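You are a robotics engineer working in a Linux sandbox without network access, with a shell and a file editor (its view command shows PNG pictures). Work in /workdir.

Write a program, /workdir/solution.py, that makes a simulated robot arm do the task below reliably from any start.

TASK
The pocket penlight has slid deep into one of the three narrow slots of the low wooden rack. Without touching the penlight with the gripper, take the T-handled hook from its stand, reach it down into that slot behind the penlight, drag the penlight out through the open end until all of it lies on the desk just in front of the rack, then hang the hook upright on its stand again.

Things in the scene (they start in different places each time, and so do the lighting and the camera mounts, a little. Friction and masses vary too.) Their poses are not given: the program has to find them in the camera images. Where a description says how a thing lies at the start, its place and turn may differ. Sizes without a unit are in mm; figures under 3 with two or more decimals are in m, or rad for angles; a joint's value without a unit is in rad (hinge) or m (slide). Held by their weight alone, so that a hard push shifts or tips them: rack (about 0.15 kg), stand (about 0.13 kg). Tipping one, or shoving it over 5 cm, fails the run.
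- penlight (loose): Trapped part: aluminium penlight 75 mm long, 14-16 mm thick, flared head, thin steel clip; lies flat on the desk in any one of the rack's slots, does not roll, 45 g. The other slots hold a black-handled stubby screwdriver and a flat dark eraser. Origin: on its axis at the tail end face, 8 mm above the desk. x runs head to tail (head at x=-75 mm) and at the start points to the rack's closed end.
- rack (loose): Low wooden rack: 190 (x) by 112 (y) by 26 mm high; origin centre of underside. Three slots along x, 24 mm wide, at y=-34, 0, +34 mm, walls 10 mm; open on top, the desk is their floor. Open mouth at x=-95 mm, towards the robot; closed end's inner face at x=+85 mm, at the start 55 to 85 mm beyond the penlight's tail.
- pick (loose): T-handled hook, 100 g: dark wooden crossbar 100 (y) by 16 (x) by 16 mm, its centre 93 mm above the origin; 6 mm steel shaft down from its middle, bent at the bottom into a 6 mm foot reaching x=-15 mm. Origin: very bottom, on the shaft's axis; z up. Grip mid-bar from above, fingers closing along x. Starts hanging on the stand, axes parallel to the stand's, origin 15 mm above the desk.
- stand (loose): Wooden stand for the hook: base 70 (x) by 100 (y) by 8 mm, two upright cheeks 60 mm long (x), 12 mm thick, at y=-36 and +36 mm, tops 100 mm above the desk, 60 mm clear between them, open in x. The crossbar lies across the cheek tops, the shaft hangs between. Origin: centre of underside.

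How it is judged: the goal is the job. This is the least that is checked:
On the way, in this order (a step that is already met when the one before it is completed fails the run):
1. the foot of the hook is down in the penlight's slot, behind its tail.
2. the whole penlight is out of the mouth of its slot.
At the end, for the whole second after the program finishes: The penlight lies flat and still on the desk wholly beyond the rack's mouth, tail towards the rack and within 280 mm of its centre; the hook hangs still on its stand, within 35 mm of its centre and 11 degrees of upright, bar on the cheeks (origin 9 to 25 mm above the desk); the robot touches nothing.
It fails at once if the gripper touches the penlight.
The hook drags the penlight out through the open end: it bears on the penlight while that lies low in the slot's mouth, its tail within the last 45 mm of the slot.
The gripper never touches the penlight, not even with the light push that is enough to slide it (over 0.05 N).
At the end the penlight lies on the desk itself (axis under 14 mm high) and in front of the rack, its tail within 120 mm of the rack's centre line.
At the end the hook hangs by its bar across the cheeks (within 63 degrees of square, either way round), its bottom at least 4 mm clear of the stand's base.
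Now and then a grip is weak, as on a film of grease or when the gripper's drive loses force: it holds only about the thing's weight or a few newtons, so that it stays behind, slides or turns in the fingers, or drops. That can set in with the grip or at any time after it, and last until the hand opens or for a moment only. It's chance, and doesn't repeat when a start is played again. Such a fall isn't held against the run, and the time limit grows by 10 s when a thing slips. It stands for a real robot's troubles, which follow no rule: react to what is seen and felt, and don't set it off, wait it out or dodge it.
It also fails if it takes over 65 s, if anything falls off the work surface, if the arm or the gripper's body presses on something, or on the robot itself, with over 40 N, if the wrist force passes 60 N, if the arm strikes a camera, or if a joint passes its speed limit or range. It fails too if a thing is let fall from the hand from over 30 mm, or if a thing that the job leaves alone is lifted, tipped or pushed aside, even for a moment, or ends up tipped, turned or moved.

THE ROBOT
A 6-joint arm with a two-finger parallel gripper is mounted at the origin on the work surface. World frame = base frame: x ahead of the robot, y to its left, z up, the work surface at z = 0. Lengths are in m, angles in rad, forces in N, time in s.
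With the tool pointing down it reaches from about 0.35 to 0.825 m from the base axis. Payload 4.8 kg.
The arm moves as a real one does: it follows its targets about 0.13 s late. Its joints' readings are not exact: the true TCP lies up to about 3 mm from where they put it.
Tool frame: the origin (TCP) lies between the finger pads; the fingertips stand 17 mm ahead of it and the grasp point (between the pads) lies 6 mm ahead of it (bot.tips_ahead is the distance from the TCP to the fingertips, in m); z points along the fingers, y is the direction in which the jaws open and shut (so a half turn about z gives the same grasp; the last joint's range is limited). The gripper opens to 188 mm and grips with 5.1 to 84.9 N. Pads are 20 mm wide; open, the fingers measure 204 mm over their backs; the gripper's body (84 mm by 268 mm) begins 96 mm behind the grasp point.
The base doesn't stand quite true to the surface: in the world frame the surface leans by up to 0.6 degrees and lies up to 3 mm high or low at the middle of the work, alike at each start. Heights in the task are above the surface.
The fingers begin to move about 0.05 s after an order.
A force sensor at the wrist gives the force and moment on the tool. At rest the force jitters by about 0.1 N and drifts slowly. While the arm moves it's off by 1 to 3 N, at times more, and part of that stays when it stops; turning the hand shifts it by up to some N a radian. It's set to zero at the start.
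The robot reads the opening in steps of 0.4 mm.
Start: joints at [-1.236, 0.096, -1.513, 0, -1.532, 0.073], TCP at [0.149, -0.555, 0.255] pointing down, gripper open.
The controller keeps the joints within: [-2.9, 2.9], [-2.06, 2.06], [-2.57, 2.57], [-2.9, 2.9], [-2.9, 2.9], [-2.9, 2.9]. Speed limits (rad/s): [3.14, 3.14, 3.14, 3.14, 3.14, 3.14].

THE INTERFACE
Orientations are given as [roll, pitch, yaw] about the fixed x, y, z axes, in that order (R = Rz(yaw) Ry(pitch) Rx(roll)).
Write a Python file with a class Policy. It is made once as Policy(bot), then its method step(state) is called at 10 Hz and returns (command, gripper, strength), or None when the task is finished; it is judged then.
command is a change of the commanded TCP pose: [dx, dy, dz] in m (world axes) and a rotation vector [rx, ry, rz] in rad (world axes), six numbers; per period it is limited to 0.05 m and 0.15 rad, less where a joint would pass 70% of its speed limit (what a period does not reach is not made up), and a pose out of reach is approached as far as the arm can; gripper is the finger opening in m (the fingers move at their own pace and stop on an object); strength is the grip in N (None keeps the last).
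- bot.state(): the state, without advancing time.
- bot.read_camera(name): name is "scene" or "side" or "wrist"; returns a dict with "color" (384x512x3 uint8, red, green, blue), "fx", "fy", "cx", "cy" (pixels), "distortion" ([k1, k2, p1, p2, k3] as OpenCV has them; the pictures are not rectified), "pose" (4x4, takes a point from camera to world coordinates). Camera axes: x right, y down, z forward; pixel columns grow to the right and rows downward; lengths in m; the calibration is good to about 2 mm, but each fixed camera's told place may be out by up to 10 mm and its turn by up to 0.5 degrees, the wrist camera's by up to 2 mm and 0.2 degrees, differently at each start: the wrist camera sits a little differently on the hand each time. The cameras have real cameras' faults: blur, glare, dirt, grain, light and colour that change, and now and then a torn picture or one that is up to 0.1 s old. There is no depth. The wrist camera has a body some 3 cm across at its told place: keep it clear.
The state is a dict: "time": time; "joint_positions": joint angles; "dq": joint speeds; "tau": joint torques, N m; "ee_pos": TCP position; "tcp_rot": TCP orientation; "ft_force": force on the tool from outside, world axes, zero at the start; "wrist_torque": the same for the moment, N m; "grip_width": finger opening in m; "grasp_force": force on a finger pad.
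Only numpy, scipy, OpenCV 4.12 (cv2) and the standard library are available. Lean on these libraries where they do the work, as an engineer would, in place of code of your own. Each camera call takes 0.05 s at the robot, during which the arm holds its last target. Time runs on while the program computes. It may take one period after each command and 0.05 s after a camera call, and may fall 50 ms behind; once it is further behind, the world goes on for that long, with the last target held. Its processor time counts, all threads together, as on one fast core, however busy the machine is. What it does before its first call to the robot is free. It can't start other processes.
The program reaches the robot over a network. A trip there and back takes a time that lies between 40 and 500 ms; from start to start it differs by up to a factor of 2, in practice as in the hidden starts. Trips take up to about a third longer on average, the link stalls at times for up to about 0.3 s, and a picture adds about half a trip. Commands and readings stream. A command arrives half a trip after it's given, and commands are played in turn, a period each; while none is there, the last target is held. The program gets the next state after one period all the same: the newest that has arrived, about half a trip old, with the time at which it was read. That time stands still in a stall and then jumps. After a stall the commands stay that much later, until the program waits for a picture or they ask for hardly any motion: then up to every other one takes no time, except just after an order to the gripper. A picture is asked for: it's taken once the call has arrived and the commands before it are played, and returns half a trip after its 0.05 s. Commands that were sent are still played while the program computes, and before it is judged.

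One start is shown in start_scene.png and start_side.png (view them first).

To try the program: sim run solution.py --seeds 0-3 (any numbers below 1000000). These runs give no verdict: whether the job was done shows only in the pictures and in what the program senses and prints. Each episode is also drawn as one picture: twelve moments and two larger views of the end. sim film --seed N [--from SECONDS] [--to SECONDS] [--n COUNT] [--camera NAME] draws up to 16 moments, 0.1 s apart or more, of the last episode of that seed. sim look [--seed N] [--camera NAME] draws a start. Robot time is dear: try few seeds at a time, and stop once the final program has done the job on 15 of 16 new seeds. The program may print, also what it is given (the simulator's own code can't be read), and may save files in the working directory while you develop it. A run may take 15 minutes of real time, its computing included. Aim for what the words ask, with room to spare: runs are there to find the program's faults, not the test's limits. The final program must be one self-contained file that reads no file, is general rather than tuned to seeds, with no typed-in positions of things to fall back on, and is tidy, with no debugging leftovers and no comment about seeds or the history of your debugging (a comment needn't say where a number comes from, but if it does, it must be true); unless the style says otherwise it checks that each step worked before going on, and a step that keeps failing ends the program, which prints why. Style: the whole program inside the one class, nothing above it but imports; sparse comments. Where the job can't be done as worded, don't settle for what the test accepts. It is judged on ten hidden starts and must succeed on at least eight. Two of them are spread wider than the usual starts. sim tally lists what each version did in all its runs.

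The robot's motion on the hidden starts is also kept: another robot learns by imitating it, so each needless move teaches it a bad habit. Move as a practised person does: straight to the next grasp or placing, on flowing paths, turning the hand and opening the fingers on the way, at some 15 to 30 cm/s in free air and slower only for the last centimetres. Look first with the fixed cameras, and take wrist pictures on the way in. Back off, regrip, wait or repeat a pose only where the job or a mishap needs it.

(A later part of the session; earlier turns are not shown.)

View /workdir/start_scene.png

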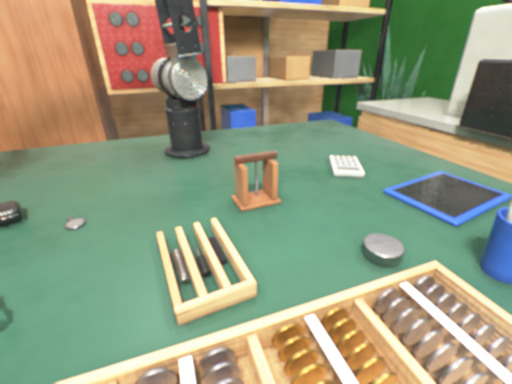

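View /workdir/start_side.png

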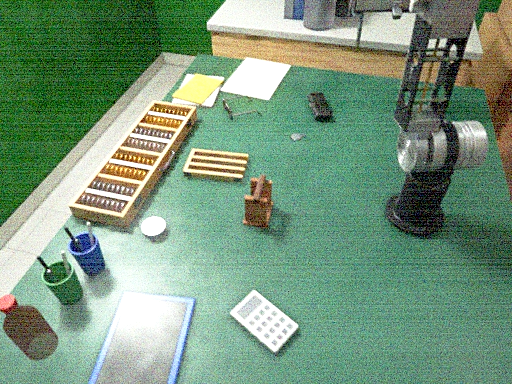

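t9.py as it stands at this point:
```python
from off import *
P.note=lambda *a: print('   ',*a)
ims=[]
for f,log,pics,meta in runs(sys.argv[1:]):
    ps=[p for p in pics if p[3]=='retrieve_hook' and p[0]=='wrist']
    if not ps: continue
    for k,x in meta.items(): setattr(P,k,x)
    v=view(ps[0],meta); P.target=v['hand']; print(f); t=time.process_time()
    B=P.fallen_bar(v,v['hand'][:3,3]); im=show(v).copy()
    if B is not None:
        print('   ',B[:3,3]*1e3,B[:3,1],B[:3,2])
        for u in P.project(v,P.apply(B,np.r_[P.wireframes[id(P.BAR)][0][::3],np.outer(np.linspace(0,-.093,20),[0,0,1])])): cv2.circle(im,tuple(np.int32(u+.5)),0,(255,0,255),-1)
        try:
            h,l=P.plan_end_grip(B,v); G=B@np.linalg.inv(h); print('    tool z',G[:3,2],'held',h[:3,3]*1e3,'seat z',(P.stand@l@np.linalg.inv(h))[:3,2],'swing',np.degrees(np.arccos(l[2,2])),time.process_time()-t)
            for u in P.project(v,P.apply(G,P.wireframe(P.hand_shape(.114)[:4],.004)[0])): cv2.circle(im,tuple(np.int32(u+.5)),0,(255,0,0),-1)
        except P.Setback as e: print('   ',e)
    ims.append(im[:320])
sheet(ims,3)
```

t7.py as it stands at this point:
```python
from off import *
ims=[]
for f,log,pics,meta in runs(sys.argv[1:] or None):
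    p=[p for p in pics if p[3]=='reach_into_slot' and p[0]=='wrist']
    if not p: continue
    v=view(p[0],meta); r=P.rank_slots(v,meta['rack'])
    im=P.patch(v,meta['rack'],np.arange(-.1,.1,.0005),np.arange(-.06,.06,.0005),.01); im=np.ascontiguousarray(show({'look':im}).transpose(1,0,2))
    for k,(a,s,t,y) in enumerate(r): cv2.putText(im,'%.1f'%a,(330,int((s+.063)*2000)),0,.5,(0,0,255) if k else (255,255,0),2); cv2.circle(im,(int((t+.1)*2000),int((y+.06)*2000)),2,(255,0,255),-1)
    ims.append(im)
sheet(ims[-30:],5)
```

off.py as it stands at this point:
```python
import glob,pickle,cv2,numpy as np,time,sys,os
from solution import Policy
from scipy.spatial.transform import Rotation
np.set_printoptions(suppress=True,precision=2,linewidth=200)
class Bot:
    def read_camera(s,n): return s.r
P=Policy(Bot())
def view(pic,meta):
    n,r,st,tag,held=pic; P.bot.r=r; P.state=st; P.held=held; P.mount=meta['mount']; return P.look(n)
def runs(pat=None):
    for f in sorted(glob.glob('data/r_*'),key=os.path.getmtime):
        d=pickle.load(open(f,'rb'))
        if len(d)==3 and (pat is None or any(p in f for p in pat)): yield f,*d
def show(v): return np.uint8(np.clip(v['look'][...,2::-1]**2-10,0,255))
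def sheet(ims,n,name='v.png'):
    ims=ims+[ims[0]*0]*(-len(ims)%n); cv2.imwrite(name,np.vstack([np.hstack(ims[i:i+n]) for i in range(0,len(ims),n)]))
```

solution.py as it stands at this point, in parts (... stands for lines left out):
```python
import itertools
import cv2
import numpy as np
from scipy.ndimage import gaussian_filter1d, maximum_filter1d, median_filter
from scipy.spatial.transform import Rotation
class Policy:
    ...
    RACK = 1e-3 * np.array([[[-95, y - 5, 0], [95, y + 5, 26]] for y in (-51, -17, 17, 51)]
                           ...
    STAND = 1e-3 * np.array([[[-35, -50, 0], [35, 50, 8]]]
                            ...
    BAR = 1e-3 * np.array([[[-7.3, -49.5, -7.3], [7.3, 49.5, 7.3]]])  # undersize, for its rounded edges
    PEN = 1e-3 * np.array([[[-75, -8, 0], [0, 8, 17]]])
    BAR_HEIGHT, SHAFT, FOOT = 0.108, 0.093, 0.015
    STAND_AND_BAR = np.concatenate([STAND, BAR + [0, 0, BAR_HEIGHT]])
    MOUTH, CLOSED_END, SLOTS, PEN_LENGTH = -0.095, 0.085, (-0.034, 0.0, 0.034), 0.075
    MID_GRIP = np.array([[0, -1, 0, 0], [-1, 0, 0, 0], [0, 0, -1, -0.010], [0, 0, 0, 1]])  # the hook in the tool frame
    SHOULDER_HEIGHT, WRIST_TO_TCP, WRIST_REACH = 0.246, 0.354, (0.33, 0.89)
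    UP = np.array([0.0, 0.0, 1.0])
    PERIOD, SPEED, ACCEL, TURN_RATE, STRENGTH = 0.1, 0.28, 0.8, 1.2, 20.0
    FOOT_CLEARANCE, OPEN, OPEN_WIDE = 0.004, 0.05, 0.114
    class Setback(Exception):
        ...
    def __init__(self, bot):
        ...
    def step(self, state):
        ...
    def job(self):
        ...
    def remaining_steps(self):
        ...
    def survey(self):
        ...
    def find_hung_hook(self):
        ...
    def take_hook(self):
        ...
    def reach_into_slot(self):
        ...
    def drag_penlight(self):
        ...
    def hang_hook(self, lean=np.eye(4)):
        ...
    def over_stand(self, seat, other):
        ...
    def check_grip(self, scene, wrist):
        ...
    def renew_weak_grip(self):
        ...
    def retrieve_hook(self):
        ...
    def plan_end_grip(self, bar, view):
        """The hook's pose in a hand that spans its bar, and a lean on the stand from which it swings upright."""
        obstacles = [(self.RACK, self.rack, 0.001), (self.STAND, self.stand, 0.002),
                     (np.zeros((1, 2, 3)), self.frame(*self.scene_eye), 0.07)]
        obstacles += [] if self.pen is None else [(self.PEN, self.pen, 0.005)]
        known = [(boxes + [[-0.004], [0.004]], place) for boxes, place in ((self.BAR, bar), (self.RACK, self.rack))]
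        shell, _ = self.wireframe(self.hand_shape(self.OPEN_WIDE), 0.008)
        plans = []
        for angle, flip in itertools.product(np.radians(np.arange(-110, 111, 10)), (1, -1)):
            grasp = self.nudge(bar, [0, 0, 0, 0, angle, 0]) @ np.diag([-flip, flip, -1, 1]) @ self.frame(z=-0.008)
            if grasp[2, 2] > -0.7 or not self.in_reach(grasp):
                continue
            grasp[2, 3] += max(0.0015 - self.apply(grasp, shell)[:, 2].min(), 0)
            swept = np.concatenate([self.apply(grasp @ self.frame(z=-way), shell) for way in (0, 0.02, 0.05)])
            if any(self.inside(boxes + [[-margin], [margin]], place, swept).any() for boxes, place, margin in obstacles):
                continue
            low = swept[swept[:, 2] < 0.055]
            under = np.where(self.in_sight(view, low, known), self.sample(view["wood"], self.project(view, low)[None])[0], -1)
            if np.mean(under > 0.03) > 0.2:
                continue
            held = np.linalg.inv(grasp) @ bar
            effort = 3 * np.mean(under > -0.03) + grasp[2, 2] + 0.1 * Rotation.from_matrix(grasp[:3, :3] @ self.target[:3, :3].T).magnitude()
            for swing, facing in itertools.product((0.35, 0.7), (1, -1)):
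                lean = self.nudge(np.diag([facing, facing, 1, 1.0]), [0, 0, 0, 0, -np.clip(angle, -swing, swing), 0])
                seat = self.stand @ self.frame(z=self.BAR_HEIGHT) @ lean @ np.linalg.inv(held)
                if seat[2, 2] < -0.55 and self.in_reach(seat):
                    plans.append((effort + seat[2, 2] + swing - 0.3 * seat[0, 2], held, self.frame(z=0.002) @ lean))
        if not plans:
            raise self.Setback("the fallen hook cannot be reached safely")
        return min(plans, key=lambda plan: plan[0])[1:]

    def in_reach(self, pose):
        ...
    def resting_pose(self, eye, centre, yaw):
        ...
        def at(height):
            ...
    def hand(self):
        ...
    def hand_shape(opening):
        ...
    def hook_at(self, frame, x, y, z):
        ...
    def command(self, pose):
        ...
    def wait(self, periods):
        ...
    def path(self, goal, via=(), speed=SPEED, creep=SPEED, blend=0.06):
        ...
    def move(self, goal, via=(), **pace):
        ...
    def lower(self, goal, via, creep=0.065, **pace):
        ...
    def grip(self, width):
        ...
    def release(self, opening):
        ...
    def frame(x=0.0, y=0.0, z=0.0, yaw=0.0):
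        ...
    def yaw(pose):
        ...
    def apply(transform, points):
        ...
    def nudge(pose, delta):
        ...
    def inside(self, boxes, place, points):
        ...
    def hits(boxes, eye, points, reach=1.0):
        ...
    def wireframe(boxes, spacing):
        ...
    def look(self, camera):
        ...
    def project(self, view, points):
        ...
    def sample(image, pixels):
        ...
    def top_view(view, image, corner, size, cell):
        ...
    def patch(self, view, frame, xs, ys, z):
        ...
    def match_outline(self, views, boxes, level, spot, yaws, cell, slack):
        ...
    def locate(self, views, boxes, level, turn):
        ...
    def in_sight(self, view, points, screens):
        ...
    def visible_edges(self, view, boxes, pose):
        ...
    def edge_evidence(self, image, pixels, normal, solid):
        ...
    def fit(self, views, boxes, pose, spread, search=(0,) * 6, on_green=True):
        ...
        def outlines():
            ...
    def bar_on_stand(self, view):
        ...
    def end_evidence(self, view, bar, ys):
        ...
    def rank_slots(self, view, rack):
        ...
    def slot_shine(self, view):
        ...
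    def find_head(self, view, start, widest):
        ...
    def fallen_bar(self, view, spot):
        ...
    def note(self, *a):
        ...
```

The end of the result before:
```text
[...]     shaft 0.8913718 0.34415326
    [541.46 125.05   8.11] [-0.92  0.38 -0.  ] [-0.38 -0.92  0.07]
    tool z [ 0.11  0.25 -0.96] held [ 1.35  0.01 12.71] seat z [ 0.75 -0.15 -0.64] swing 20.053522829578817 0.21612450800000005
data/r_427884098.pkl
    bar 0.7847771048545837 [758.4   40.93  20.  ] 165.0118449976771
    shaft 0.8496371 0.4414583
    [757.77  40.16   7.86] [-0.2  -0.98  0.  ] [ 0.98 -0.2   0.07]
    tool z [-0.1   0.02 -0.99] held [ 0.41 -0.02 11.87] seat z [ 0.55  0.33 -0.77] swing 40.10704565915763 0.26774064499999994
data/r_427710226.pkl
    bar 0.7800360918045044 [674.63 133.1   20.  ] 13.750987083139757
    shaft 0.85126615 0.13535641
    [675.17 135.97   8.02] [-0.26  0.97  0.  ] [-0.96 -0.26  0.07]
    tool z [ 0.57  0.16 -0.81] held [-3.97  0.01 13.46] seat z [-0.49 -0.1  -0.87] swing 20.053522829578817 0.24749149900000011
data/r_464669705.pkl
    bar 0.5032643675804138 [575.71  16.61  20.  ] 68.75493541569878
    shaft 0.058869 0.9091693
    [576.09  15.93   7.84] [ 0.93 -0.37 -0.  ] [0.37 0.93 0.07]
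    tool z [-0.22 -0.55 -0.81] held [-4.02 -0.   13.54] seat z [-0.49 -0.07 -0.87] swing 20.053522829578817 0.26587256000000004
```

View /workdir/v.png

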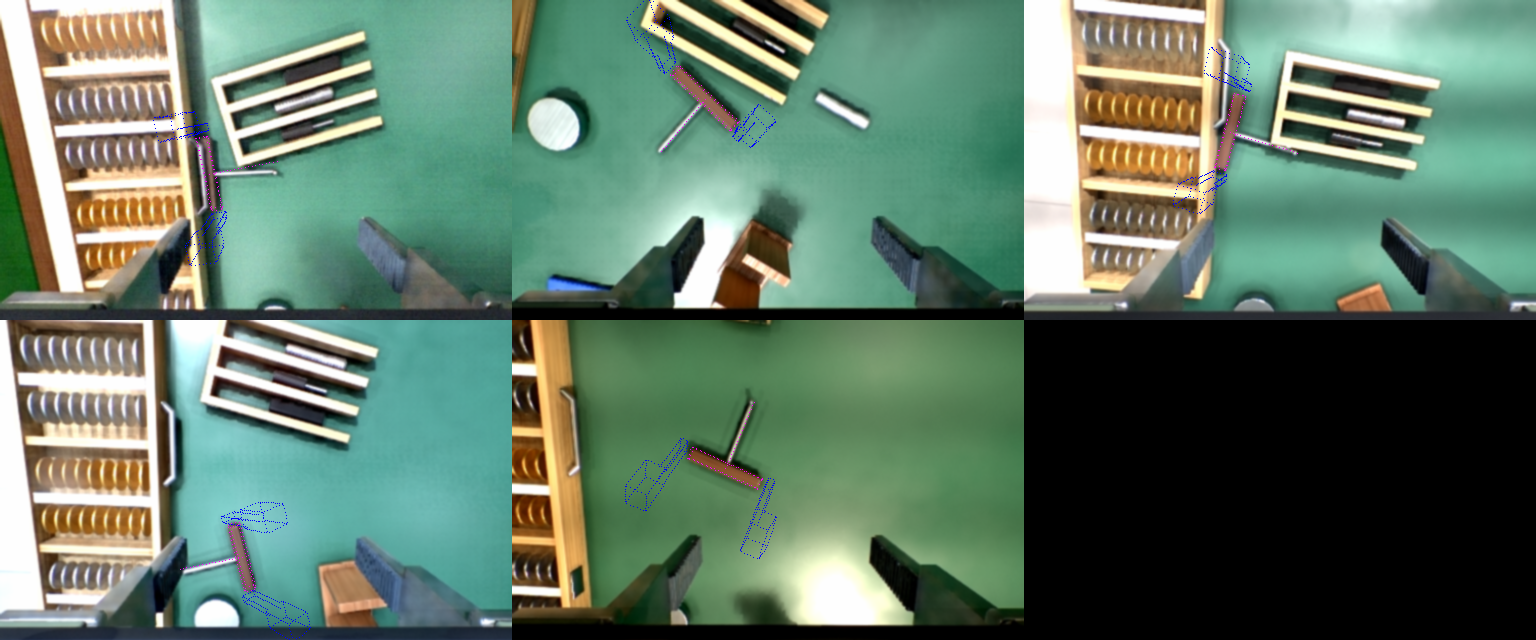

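```bash
cd /workdir; python3 - <<'E'
s=open('solution.py').read()
s=s.replace("for angle, flip in itertools.product(np.radians(np.arange(-110, 111, 10)), (1, -1)):","for angle, flip, aside in itertools.product(np.radians(np.arange(-110, 111, 10)), (1, -1), (0, -0.007, 0.007)):")
s=s.replace("@ self.frame(z=-0.008)\n","@ self.frame(aside, z=-0.008)\n")
s=s.replace('''            effort = 3 * np.mean(under > -0.03) + grasp[2, 2] + 0.1 * Rotation.from_matrix(grasp[:3, :3] @ self.target[:3, :3].T).magnitude()
''','''            turn = Rotation.from_matrix(grasp[:3, :3] @ self.target[:3, :3].T).magnitude()
            effort = 4 * np.mean(under > -0.03) + grasp[2, 2] + 0.1 * turn + 30 * np.hypot(*held[[0, 2], 3])
''')
open('solution.py','w').write(s)
E
cat > slip.py <<'E'


_Log = Policy
class Policy(_Log):
    def __init__(s,bot):
        super().__init__(bot); s.r=r=np.random.default_rng(_t.time_ns()%2**32); s.done=False; s.fake=r.random()<.6; s.n=0
    def step(s,st):
        if not s.done and s.held is not None and s.phase().startswith('reach'):
            s.done=True; d=[0,0,s.r.uniform(.003,.016),s.r.uniform(-.2,.2),0,0]; print('INJECT',d[2]*1e3,np.degrees(d[3]),s.fake); s.held=s.nudge(s.held,d)
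        if s.fake and s.phase().startswith('drag'): st={**st,'grasp_force':3.0}
        if 'renew' in s.phase(): s.fake=False
        return super().step(st)
E
cat solution.py wrap.py drop.py > devd.py; sim run devd.py --seeds 19-24 | grep -vE " (seat|steer|insert|rack) | [0-9.]+ grip|drawn|printed|WEAK"; cat solution.py wrap.py slip.py > devs.py;  sim run devs.py --seeds 25-28 | grep -vE "drawn|printed"
```

```text
seed 19: ran (16.17 s, 0.64 s of it while the program computed)
  peaks (forces smoothed over 0.04 s; joint_speed as a share of its limit): {'wrist_N': 6.2, 'joint_speed': 0.27}
    data/r_650927215.pkl
    DROP ('hang_hook/lower', np.int64(12))
      4.6 stand 0.47 1.24 0.63 [543.11 267.39  -0.21] [-4.38  5.  ] 0.02
      11.9 out True [-194.97  -47.65    0.  ] 5.73 -120.34 0.97 9.28
      dropping at 13.3917 [0.51 0.06 0.2 ]
    14.0 s: the hook slipped out of the fingers
      14.6 stand 0.17 0.82 0.42 [542.31 273.45  -0.35] [ 34.19 -12.32] -1.56
seed 20: ran (15.03 s, 0.63 s of it while the program computed)
  peaks (forces smoothed over 0.04 s; joint_speed as a share of its limit): {'wrist_N': 6.26, 'joint_speed': 0.29}
    data/r_651061374.pkl
    DROP ('reach_into_slot/move', np.int64(20))
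      3.8 stand 0.46 1.12 0.72 [451.3  108.5   -0.14] [ 4.9  -0.91] -0.01
      10.2 out True [-196.06   21.24    0.  ] 5.73 -121.44 0.04 9.5
      12.5 hang None
      13.5 stand 0.44 1.27 0.74 [451.34 108.46  -0.32] [-0.82  2.56] -0.7
seed 21: ran (13.17 s, 0.95 s of it while the program computed)
  peaks (forces smoothed over 0.04 s; joint_speed as a share of its limit): {'wrist_N': 5.62, 'joint_speed': 0.31}
    data/r_651144697.pkl
    DROP ('reach_into_slot/move', np.int64(17))
      4.4 stand 0.56 1.31 0.58 [482.47 251.11  -0.06] [13.74  1.5 ] -0.43
      dropping at 7.3917 [0.62 0.11 0.19]
    8.6 s: the hook slipped out of the fingers
      9.8 bar 0.61 [881.42 140.28  20.  ] 91.67
      9.8 shaft 0.51 0.52
    9.8 s: the fallen hook cannot be reached safely
      10.6 bar 0.61 [881.42 140.28  20.  ] 91.67
      10.6 shaft 0.52 0.53
    10.6 s: the fallen hook cannot be reached safely
      11.5 bar 0.62 [881.42 140.28  20.  ] 91.67
      11.5 shaft 0.54 0.5
    11.5 s: the fallen hook cannot be reached safely
    Giving up: the fallen hook cannot be reached safely
seed 22: ran (27.47 s, 0.85 s of it while the program computed)
  peaks (forces smoothed over 0.04 s; joint_speed as a share of its limit): {'wrist_N': 16.57, 'joint_speed': 0.4}
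    data/r_651013200.pkl
    DROP ('reach_into_slot/move', np.int64(11))
      4.6 stand 0.4 1.08 0.65 [482.07 334.28  -0.35] [-8.36  2.17] 0.58
      dropping at 7.2667 [0.49 0.31 0.21]
    8.1 s: the hook slipped out of the fingers
      9.3 bar 0.51 [634.31 129.72  20.  ] 169.6
      9.3 shaft 0.89 0.11
      11.5 fallen 0.59 [640.35 129.47   8.38] [ 4.29 -3.36  0.34] [-0.22 -0.98 -0.  ] [ 0.97 -0.22  0.07]
      12.9 end grip 0.02
    13.7 s: something is in the way of the fallen hook
      15.7 bar 0.47 [632.31 127.72  20.  ] 169.6
      15.7 shaft 0.89 0.11
      17.8 fallen 0.76 [638.47 129.91   8.36] [ 2.37 -3.14  0.2 ] [-0.22 -0.98 -0.  ] [ 0.97 -0.22  0.07]
      19.1 end grip 0.02
    19.9 s: something is in the way of the fallen hook
      21.9 bar 0.5 [634.31 129.72  20.  ] 169.6
      21.9 shaft 0.89 0.12
      24.0 fallen 0.6 [640.22 129.4    8.37] [ 4.2  -3.07  0.33] [-0.22 -0.98 -0.  ] [ 0.97 -0.22  0.07]
      25.3 end grip 0.02
    26.1 s: something is in the way of the fallen hook
    Giving up: something is in the way of the fallen hook
seed 23: ran (14.16 s, 0.89 s of it while the program computed)
  peaks (forces smoothed over 0.04 s; joint_speed as a share of its limit): {'wrist_N': 7.13, 'joint_speed': 0.36}
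    data/r_673661572.pkl
    DROP ('reach_into_slot/lower', np.int64(5))
      4.6 stand 0.46 1.13 0.76 [411.9  347.54   0.1 ] [7.11 0.29] 0.64
      dropping at 9.05 [0.66 0.09 0.15]
    9.7 s: the hook slipped out of the fingers
      10.9 bar 0.48 [ 847.56 -103.04   20.  ] 91.67
      10.9 shaft 0.49 0.49
    10.9 s: the fallen hook cannot be reached safely
      11.8 bar 0.44 [ 847.56 -103.04   20.  ] 91.67
      11.8 shaft 0.52 0.5
    11.8 s: the fallen hook cannot be reached safely
      12.5 bar 0.46 [ 847.56 -101.04   20.  ] 91.67
      12.5 shaft 0.52 0.5
    12.5 s: the fallen hook cannot be reached safely
    Giving up: the fallen hook cannot be reached safely
seed 24: stopped at 11.80 s: the force at the wrist passed 60 N (11.8 s, 0.42 s of it while the program computed)
  peaks (forces smoothed over 0.04 s; joint_speed as a share of its limit): {'wrist_N': 60.03, 'joint_speed': 0.35}
    data/r_674370764.pkl
    DROP ('reach_into_slot/move', np.int64(8))
      4.6 stand 0.57 1.04 0.67 [524.51 314.8   -0.26] [6.27 3.13] 0.62
      dropping at 6.5667 [0.53 0.31 0.19]
    7.2 s: the hook slipped out of the fingers
      8.3 bar 0.34 [779.77  90.22  20.  ] 178.76
      8.3 shaft 0.03 0.59
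      10.5 fallen 0.82 [782.57  97.57   8.15] [0.07 7.3  0.01] [0.01 1.   0.  ] [-1.    0.01  0.07]
      11.8 end grip 0.02
6 run
seed 25: ran (27.72 s, 0.93 s of it while the program computed)
  peaks (forces smoothed over 0.04 s; joint_speed as a share of its limit): {'wrist_N': 27.66, 'joint_speed': 0.32}
    data/r_703455173.pkl
      4.4 stand 0.49 1.21 0.84 [344.12 283.04   0.03] [-7.36 -3.5 ] 0.08
    INJECT 15.542029145314281 7.549481355345866 True
      8.2 rack 0.54 [495.74 -98.05  -0.03] [ 4.74 34.   33.   35.81] 0.0
      8.2 grip 0.84 0.25 0.65 [ -0.     8.71 -16.86] -7.75
      8.2 SLIPPED
      8.2 seat [-1.77  0.   -5.37] -2.5 0.64
      9.6 insert 0.02
      9.8 grip 0.86 0.23 0.64 [ 0.   12.22 22.89] -0.77
      9.8 SLIPPED
      9.8 seat [ 0.73  0.   -6.05] -0.5 0.65
    9.8 s: the hook's foot did not go down into the slot
      13.1 hang None
      14.1 stand 0.45 1.32 0.91 [344.06 283.09   0.05] [1.81 2.08] 0.25
      17.7 rack 0.54 [495.96 -98.15  -0.01] [  0.01 -34.    -9.   -30.04] -0.01
      17.7 grip 0.85 0.66 0.66 [-0.   10.29 -0.34] -0.27
      17.7 seat [ 0.52  0.   -9.87] -1.67 0.77
      19.4 insert None
      20.4 steer False [-53.19  34.46   3.01] [-105.37   50.63    0.  ] -17.19
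    21.3 s: the grip is weak, taking it again
      21.9 grip 0.77 0.7 0.7 [ 0.    6.07 -5.52] 0.54
      21.9 seat [ 1.52  0.   -9.87] -1.25 0.73
      21.9 out True [-206.77   80.49    0.  ] -20.05 -136.32 0.99 4.74
      25.0 hang None
      26.1 stand 0.47 1.3 0.92 [344.15 283.01   0.01] [2.46 3.1 ] 0.73
    WEAK [(19.5, 3.0), (19.6, 3.0), (19.7, 3.0), (19.8, 3.0), (19.9, 3.0), (20.0, 3.0), (20.1, 3.0), (20.2, 3.0)] 19
seed 26: ran (17.42 s, 0.64 s of it while the program computed)
  peaks (forces smoothed over 0.04 s; joint_speed as a share of its limit): {'wrist_N': 8.05, 'joint_speed': 0.32}
    data/r_703765282.pkl
      4.6 stand 0.42 1.04 0.66 [584.21 263.18  -0.27] [ 2.7 -4. ] 0.09
    INJECT 15.772296927508139 6.595033437691622 False
      7.8 rack 0.82 [625.07 -91.01  -0.22] [  6.06 -34.     7.   -32.81] 0.92
      7.8 grip 0.92 0.39 0.76 [  0.    -3.44 -12.83] -6.44
      7.8 SLIPPED
      7.8 seat [-0.84  0.   -9.51] -2.5 0.74
      9.7 insert None
      10.6 steer True [-47.79 -30.12   2.73] [-121.59  -38.77    0.  ] -5.73
      11.6 grip 0.93 0.67 0.65 [-0.    2.17 -3.92] -3.43
      11.6 seat [ 1.66  0.   -9.51] 0.62 0.68
      11.6 out True [-184.41  -59.5     0.  ] 14.32 -111.74 0.44 6.06
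      14.8 hang None
      15.9 stand 0.43 1.1 0.71 [584.18 263.42  -0.6 ] [0.75 0.5 ] -0.41
seed 27: ran (16.92 s, 0.67 s of it while the program computed)
  peaks (forces smoothed over 0.04 s; joint_speed as a share of its limit): {'wrist_N': 3.79, 'joint_speed': 0.4}
    data/r_703655499.pkl
      4.3 stand 0.41 1.09 0.68 [472.19 204.41  -0.19] [-2.22  7.38] 0.92
    INJECT 9.615846712925729 -11.074883799321501 False
      7.6 rack 0.75 [643.75  18.64  -0.06] [ 5.18  0.   25.    1.42] 0.24
      7.6 grip 0.67 0.39 0.53 [ 0.   -5.7  -9.45] 9.55
      7.6 SLIPPED
      7.6 seat [ 2.7   0.   -6.86] -1.0 0.66
      9.6 insert None
      10.6 steer True [-55.48   0.76   2.07] [-133.33   -8.47    0.  ] 5.73
      11.6 grip 0.67 0.75 0.76 [ 0.    3.1  -4.88] 0.97
      11.6 seat [ 3.7   0.   -6.89] 0.0 0.75
      11.6 out True [-195.62  -23.71    0.  ] 11.46 -122.11 1.98 5.18
      14.3 hang None
      15.3 stand 0.46 1.14 0.72 [472.26 204.3   -0.37] [-1.4   4.95] 0.33
seed 28: ran (18.13 s, 0.66 s of it while the program computed)
  peaks (forces smoothed over 0.04 s; joint_speed as a share of its limit): {'wrist_N': 3.84, 'joint_speed': 0.27}
    data/r_703508040.pkl
      4.9 stand 0.33 0.9 0.7 [471.34 360.91  -0.23] [0.71 2.5 ] -0.3
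    INJECT 10.001682790693282 -3.453187424896944 False
      8.7 rack 0.89 [572.48 -53.51  -0.24] [ 2.81 34.   39.   33.46] -0.18
      8.7 grip 0.7 0.32 0.64 [ -0.    -1.5  -11.11] 3.91
      8.7 SLIPPED
      8.7 seat [ 0.96  0.   -5.42] 0.0 0.57
      10.5 insert None
      11.5 steer True [-54.09  33.28   2.55] [-129.   31.    0.] -0.0
      12.4 grip 0.74 0.74 0.75 [-0.   -2.53 -3.3 ] 0.62
      12.4 seat [ 0.96  0.   -5.42] -0.83 0.69
      12.4 out True [-194.17   22.44    0.  ] 5.73 -119.55 0.06 2.81
      15.5 hang None
      16.5 stand 0.31 0.82 0.71 [471.26 360.97  -0.56] [0.68 5.  ] -0.03
4 run
```

```bash
cd /workdir; python3 t9.py 651144697 651013200 673661572 674370764 >/dev/null; cp v.png v1.png; python3 t7.py; cp v.png v2.png; python3 - <<'E'
from off import *
ims=[]
for f,log,pics,meta in runs(['650927215','703455173','651013200']):
    for p in pics[3:]:
        if p[0]=='wrist' and len(ims)<20: im=np.ascontiguousarray(p[1]['color'][:320,60:460,::-1]); cv2.putText(im,f[-7:-4]+' %.1f'%p[2]['time'],(2,14),0,.5,(0,0,255),2); ims.append(im)
sheet(ims,5)
E
```

View /workdir/v1.png

View /workdir/v2.png

View /workdir/v.png

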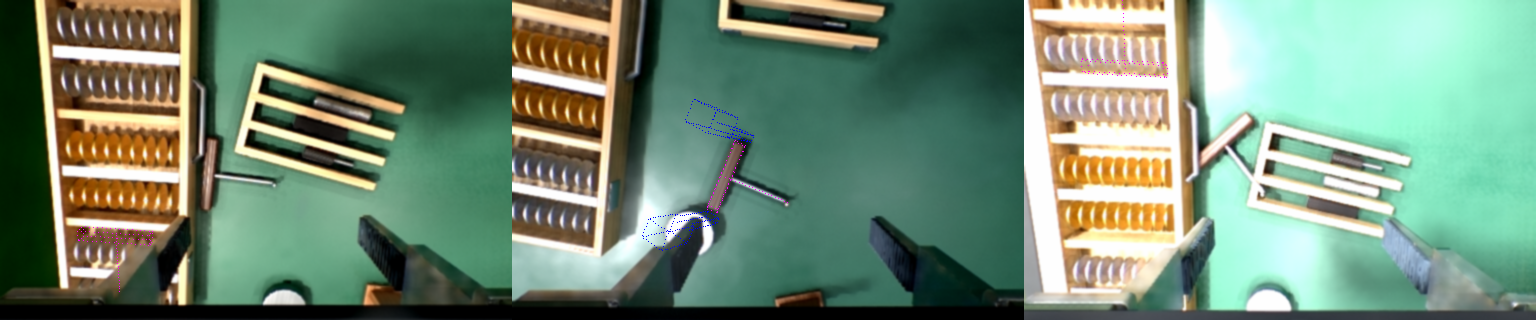

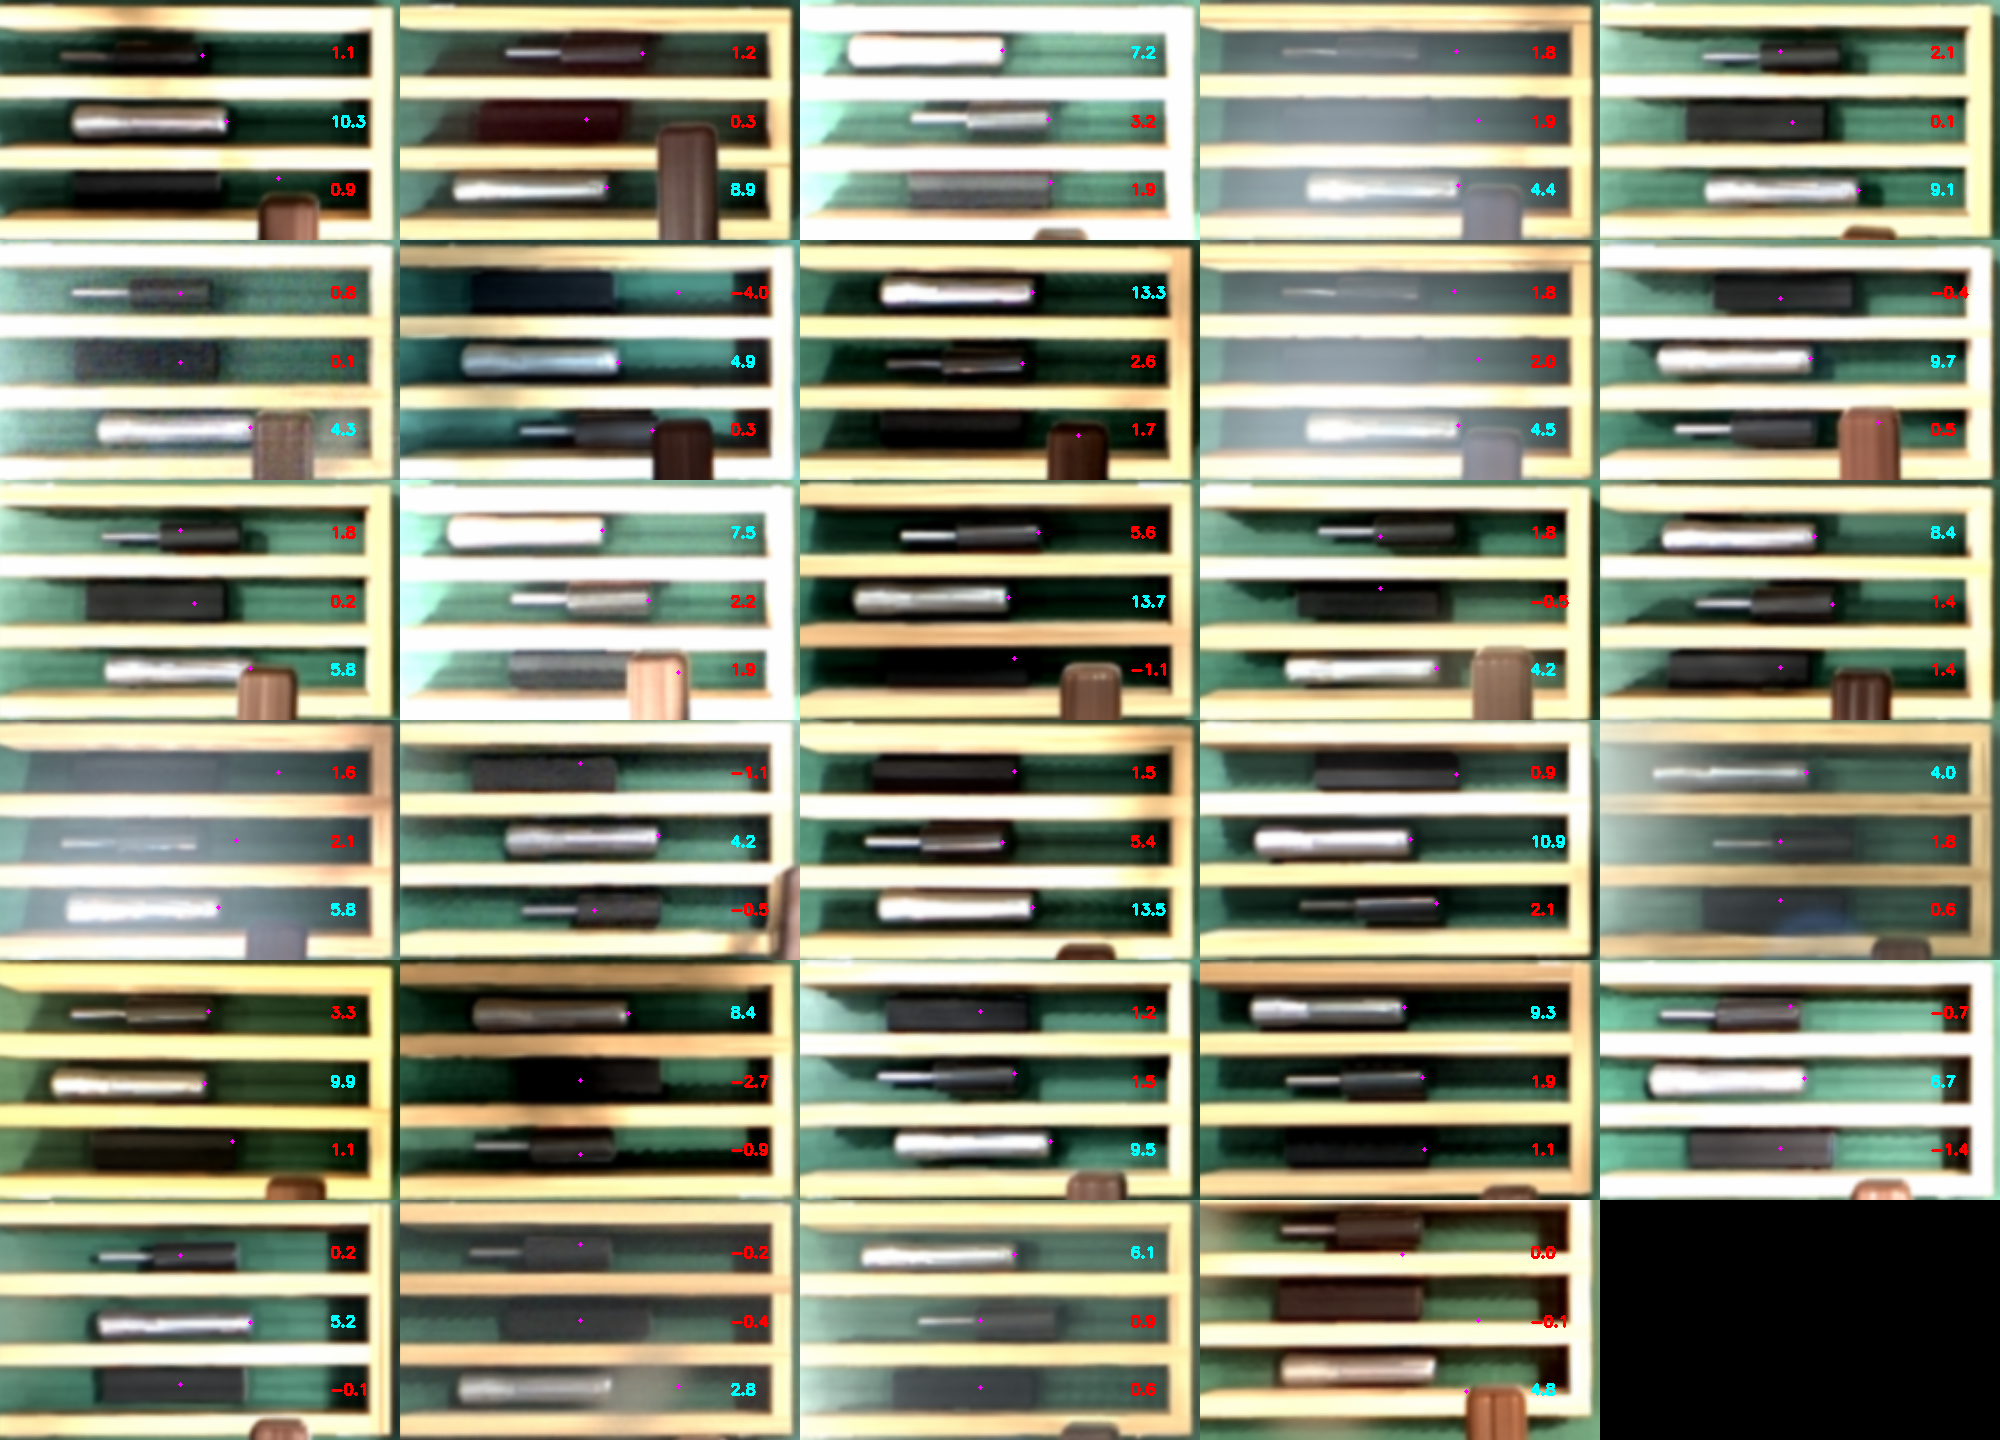

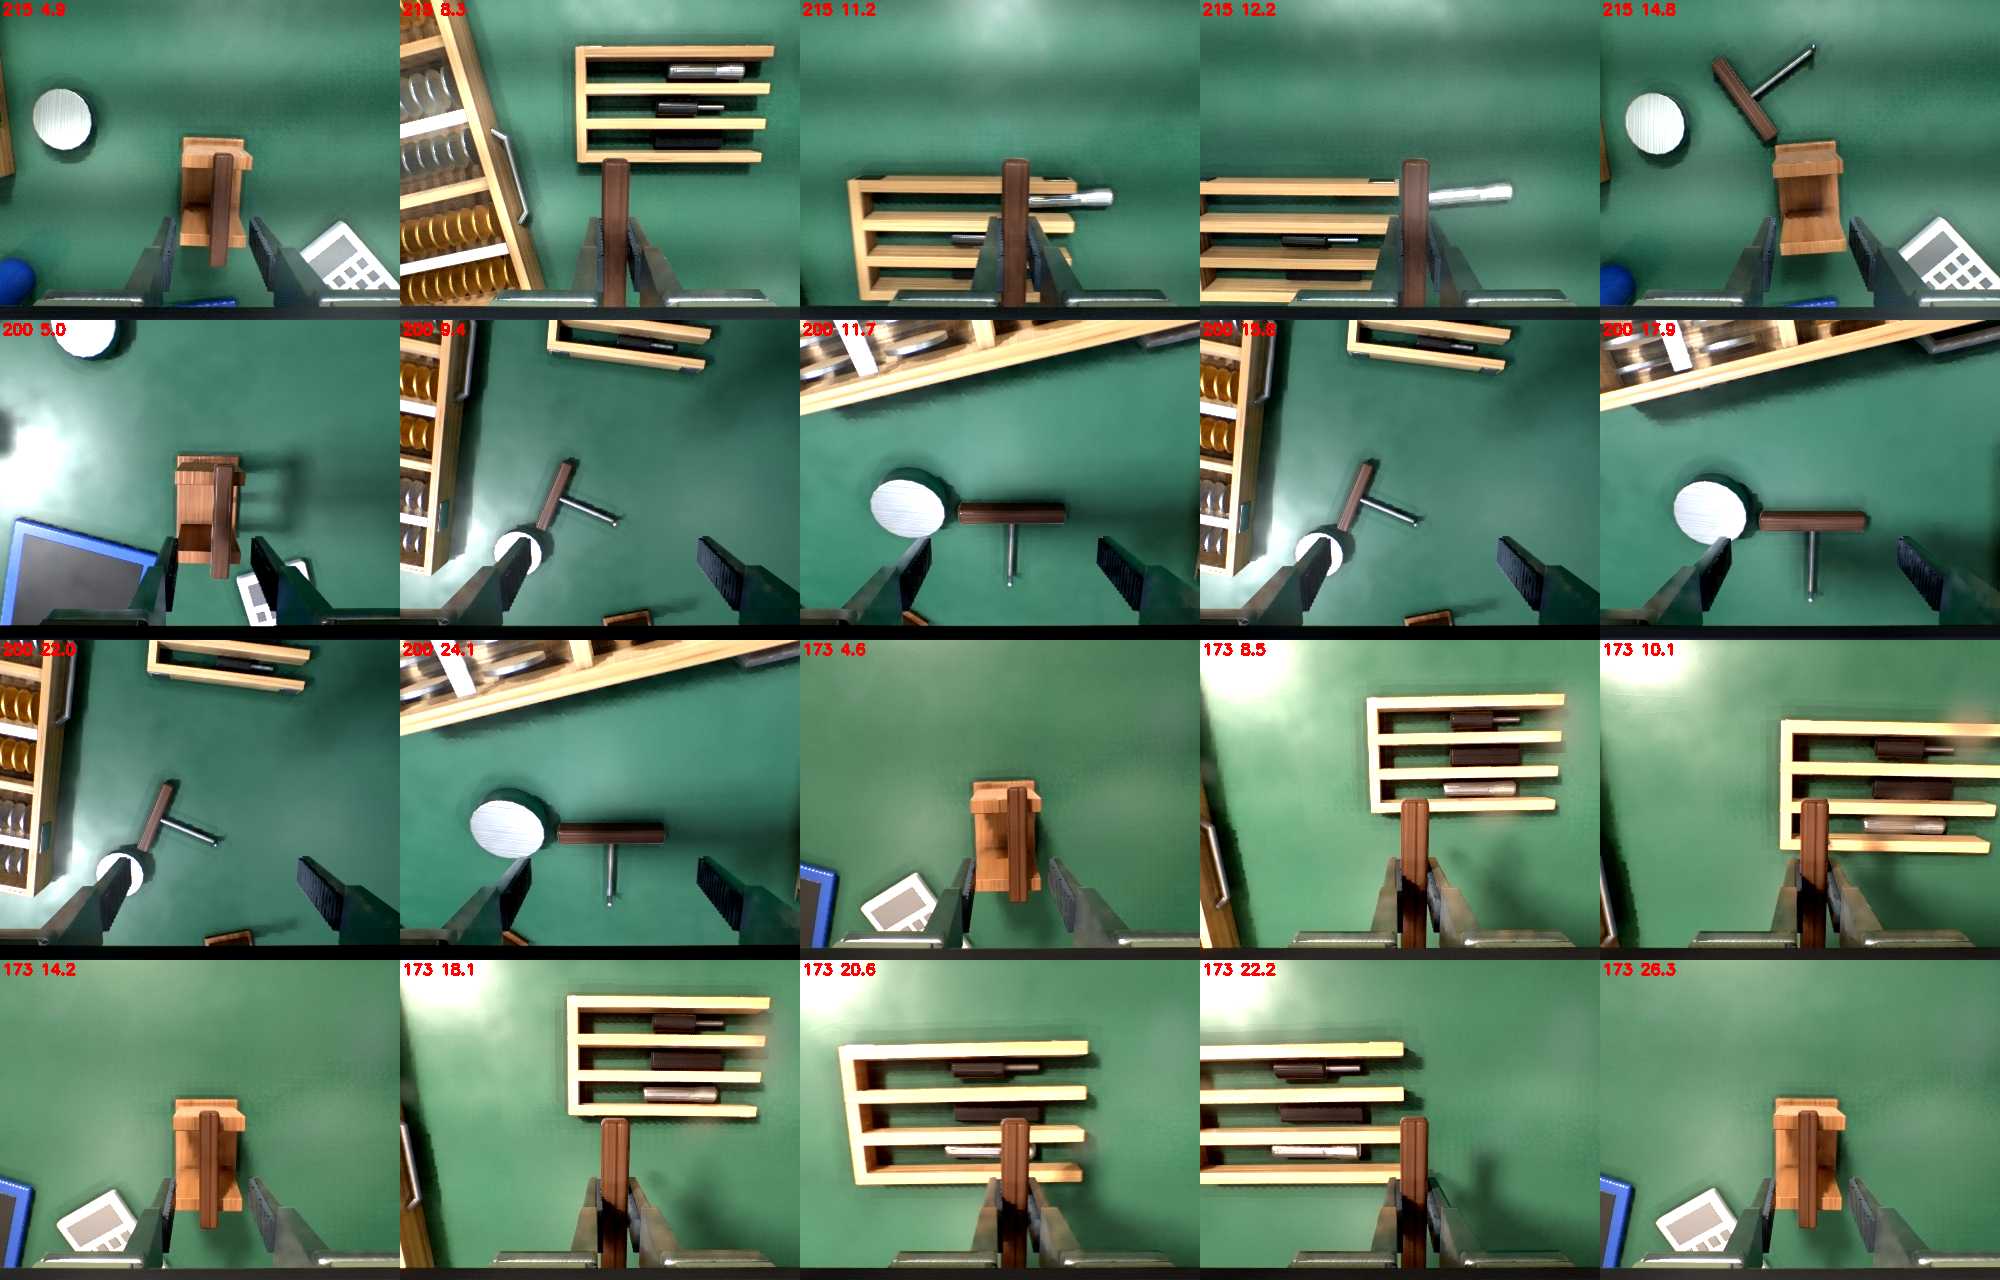

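```bash
cd /workdir; cat > t10.py <<'E'
from off import *
for f,log,pics,meta in runs(sys.argv[1:] or None):
    p=[p for p in pics if p[3]=='reach_into_slot' and p[0]=='wrist']
    if not p: continue
    P.target=P.frame(0.15,-.55,.25); fx=[view(q,meta) for q in pics if q[0]!='wrist'][:2]
    a,R=P.locate(fx,P.RACK,.018,.9)
    v=view(p[0],meta); q,R1=P.fit([v],P.RACK,R,[.01,.01,.0003,0,0,.1],[.018,.018,0,0,0,.09]); t=time.process_time()
    s,spot,yaw=P.match_outline([v],P.RACK,.026,R[:2,3],P.yaw(R)+.04*np.arange(-3,4),.003,.04); t=time.process_time()-t
    q2,R2=P.fit([v],P.RACK,P.frame(*spot,yaw=yaw),[.01,.01,.0003,0,0,.1],[.006,.003,0,0,0,.03])
    D=np.linalg.inv(R2)@R; D1=np.linalg.inv(R2)@R1
    print(f[-13:-4],'%.2f'%a,D[:2,3]*1e3,'%.1f'%np.degrees(P.yaw(D)),'| edge %.2f'%q,D1[:2,3]*1e3,'| outline %.2f %.2f'%(s,q2),(spot-R2[:2,3])*1e3,'%.1f %.3f'%(np.degrees(yaw-P.yaw(R2)),t))
E
python3 t10.py
```

```text
812263210 0.80 [ 5.46 -2.47] 0.3 | edge 0.70 [0.01 0.03] | outline 0.55 0.70 [-0.45  0.73] 0.3 0.009
812261079 0.90 [ 2.77 -7.41] -0.6 | edge 0.64 [0.04 0.01] | outline 0.63 0.62 [-1.69 -0.63] -0.6 0.009
812260442 0.87 [-9.83 -5.94] -0.4 | edge 0.63 [-0.  0.] | outline 0.37 0.63 [ 1.02 -0.38] -0.4 0.009
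812261593 0.82 [9.06 5.82] 1.6 | edge 0.83 [ 0. -0.] | outline 0.71 0.82 [-1.93  0.82] -0.7 0.007
834682655 0.91 [-4.    0.11] 1.6 | edge 0.74 [0. 0.] | outline 0.57 0.74 [-0.89  0.94] -0.7 0.008
838046055 0.89 [ 4.   -0.64] 0.2 | edge 0.89 [-0. -0.] | outline 0.59 0.89 [ 0.98 -0.77] 0.2 0.008
839858954 0.91 [0.18 1.11] -1.3 | edge 0.76 [-0. -0.] | outline 0.63 0.75 [-5.67  1.08] -1.3 0.010
837540789 0.90 [ 2.77 -1.27] 0.8 | edge 0.62 [ 0.02 -0.05] | outline 0.63 0.62 [-0.4   1.42] 0.8 0.012
321598888 0.82 [9.07 5.83] 1.5 | edge 0.82 [ 0.   -0.01] | outline 0.69 0.82 [-1.93  0.83] -0.8 0.010
321598567 0.79 [-7.32 -6.73] -1.2 | edge 0.58 [-0.  0.] | outline 0.49 0.58 [-3.3   1.31] 1.1 0.010
321598575 0.91 [-4.1  0.1] 1.6 | edge 0.75 [ 0.01 -0.  ] | outline 0.56 0.75 [-1.    0.95] -0.7 0.010
321598572 0.87 [-9.85 -5.68] -0.6 | edge 0.66 [-0. -0.] | outline 0.38 0.67 [ 1.08 -0.16] -0.6 0.010
348047680 0.81 [ 6.8  -0.16] -0.0 | edge 0.60 [-0.   -0.01] | outline 0.71 0.60 [ 0.69 -1.24] -0.0 0.009
346555774 0.91 [12.99 -8.73] -0.7 | edge 0.59 [ 0.04 -0.  ] | outline 0.57 0.59 [-1.45  0.44] -0.7 0.007
346044966 0.77 [-10.65   5.16] 1.0 | edge 0.59 [ 0.01 -0.  ] | outline 0.46 0.59 [-3.56  0.97] 1.0 0.009
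344262993 0.82 [2.88 6.72] 2.5 | edge 0.87 [ 0. -0.] | outline 0.76 0.86 [1.93 1.05] 0.2 0.010
428064192 0.80 [ 1.54 -0.15] 0.8 | edge 0.66 [ 0.12 -0.  ] | outline 0.59 0.66 [-1.47  0.24] 0.8 0.006
427792564 0.92 [0.9  0.92] 0.2 | edge 0.54 [ 0. -0.] | outline 0.61 0.54 [1.01 0.8 ] 0.2 0.009
427884098 0.89 [15.54 -1.96] -0.9 | edge 0.69 [-0.05  0.01] | outline 0.61 0.70 [-2.65 -0.13] -0.9 0.006
471172722 0.83 [8.29 1.31] 1.3 | edge 0.88 [0. 0.] | outline 0.74 0.88 [ 2.38 -0.46] 1.3 0.009
464669705 0.83 [4.9  0.08] 1.1 | edge 0.52 [0.01 0.05] | outline 0.64 0.51 [-1.11 -0.29] 1.1 0.008
651144697 0.88 [-8.76 -3.15] -1.5 | edge 0.77 [-0.01 -0.  ] | outline 0.70 0.77 [-0.22 -1.31] -1.5 0.008
651061374 0.78 [ 6.18 -5.69] 0.9 | edge 0.77 [-0. -0.] | outline 0.43 0.78 [0.25 0.39] 0.9 0.009
650927215 0.90 [7.07 1.29] -0.6 | edge 0.62 [ 0. -0.] | outline 0.75 0.62 [ 1.18 -0.28] -0.6 0.008
673661572 0.92 [-2.31  0.15] 0.3 | edge 0.72 [0. 0.] | outline 0.51 0.72 [-2.23  0.6 ] 0.3 0.008
703655499 0.67 [-1.93  2.2 ] 0.9 | edge 0.75 [0.01 0.  ] | outline 0.48 0.76 [-4.73 -0.64] 0.9 0.008
703508040 0.89 [1.45 9.09] -0.9 | edge 0.89 [ 0. -0.] | outline 0.75 0.88 [-2.48  2.51] 1.4 0.008
703765282 0.86 [2.02 0.8 ] 0.8 | edge 0.82 [ 0. -0.] | outline 0.71 0.82 [-1.07  1.01] 0.8 0.008
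703455173 0.90 [ 0.54 -4.59] -1.5 | edge 0.54 [ 0.23 11.37] | outline 0.53 0.54 [-8.76  4.38] 0.8 0.008
```

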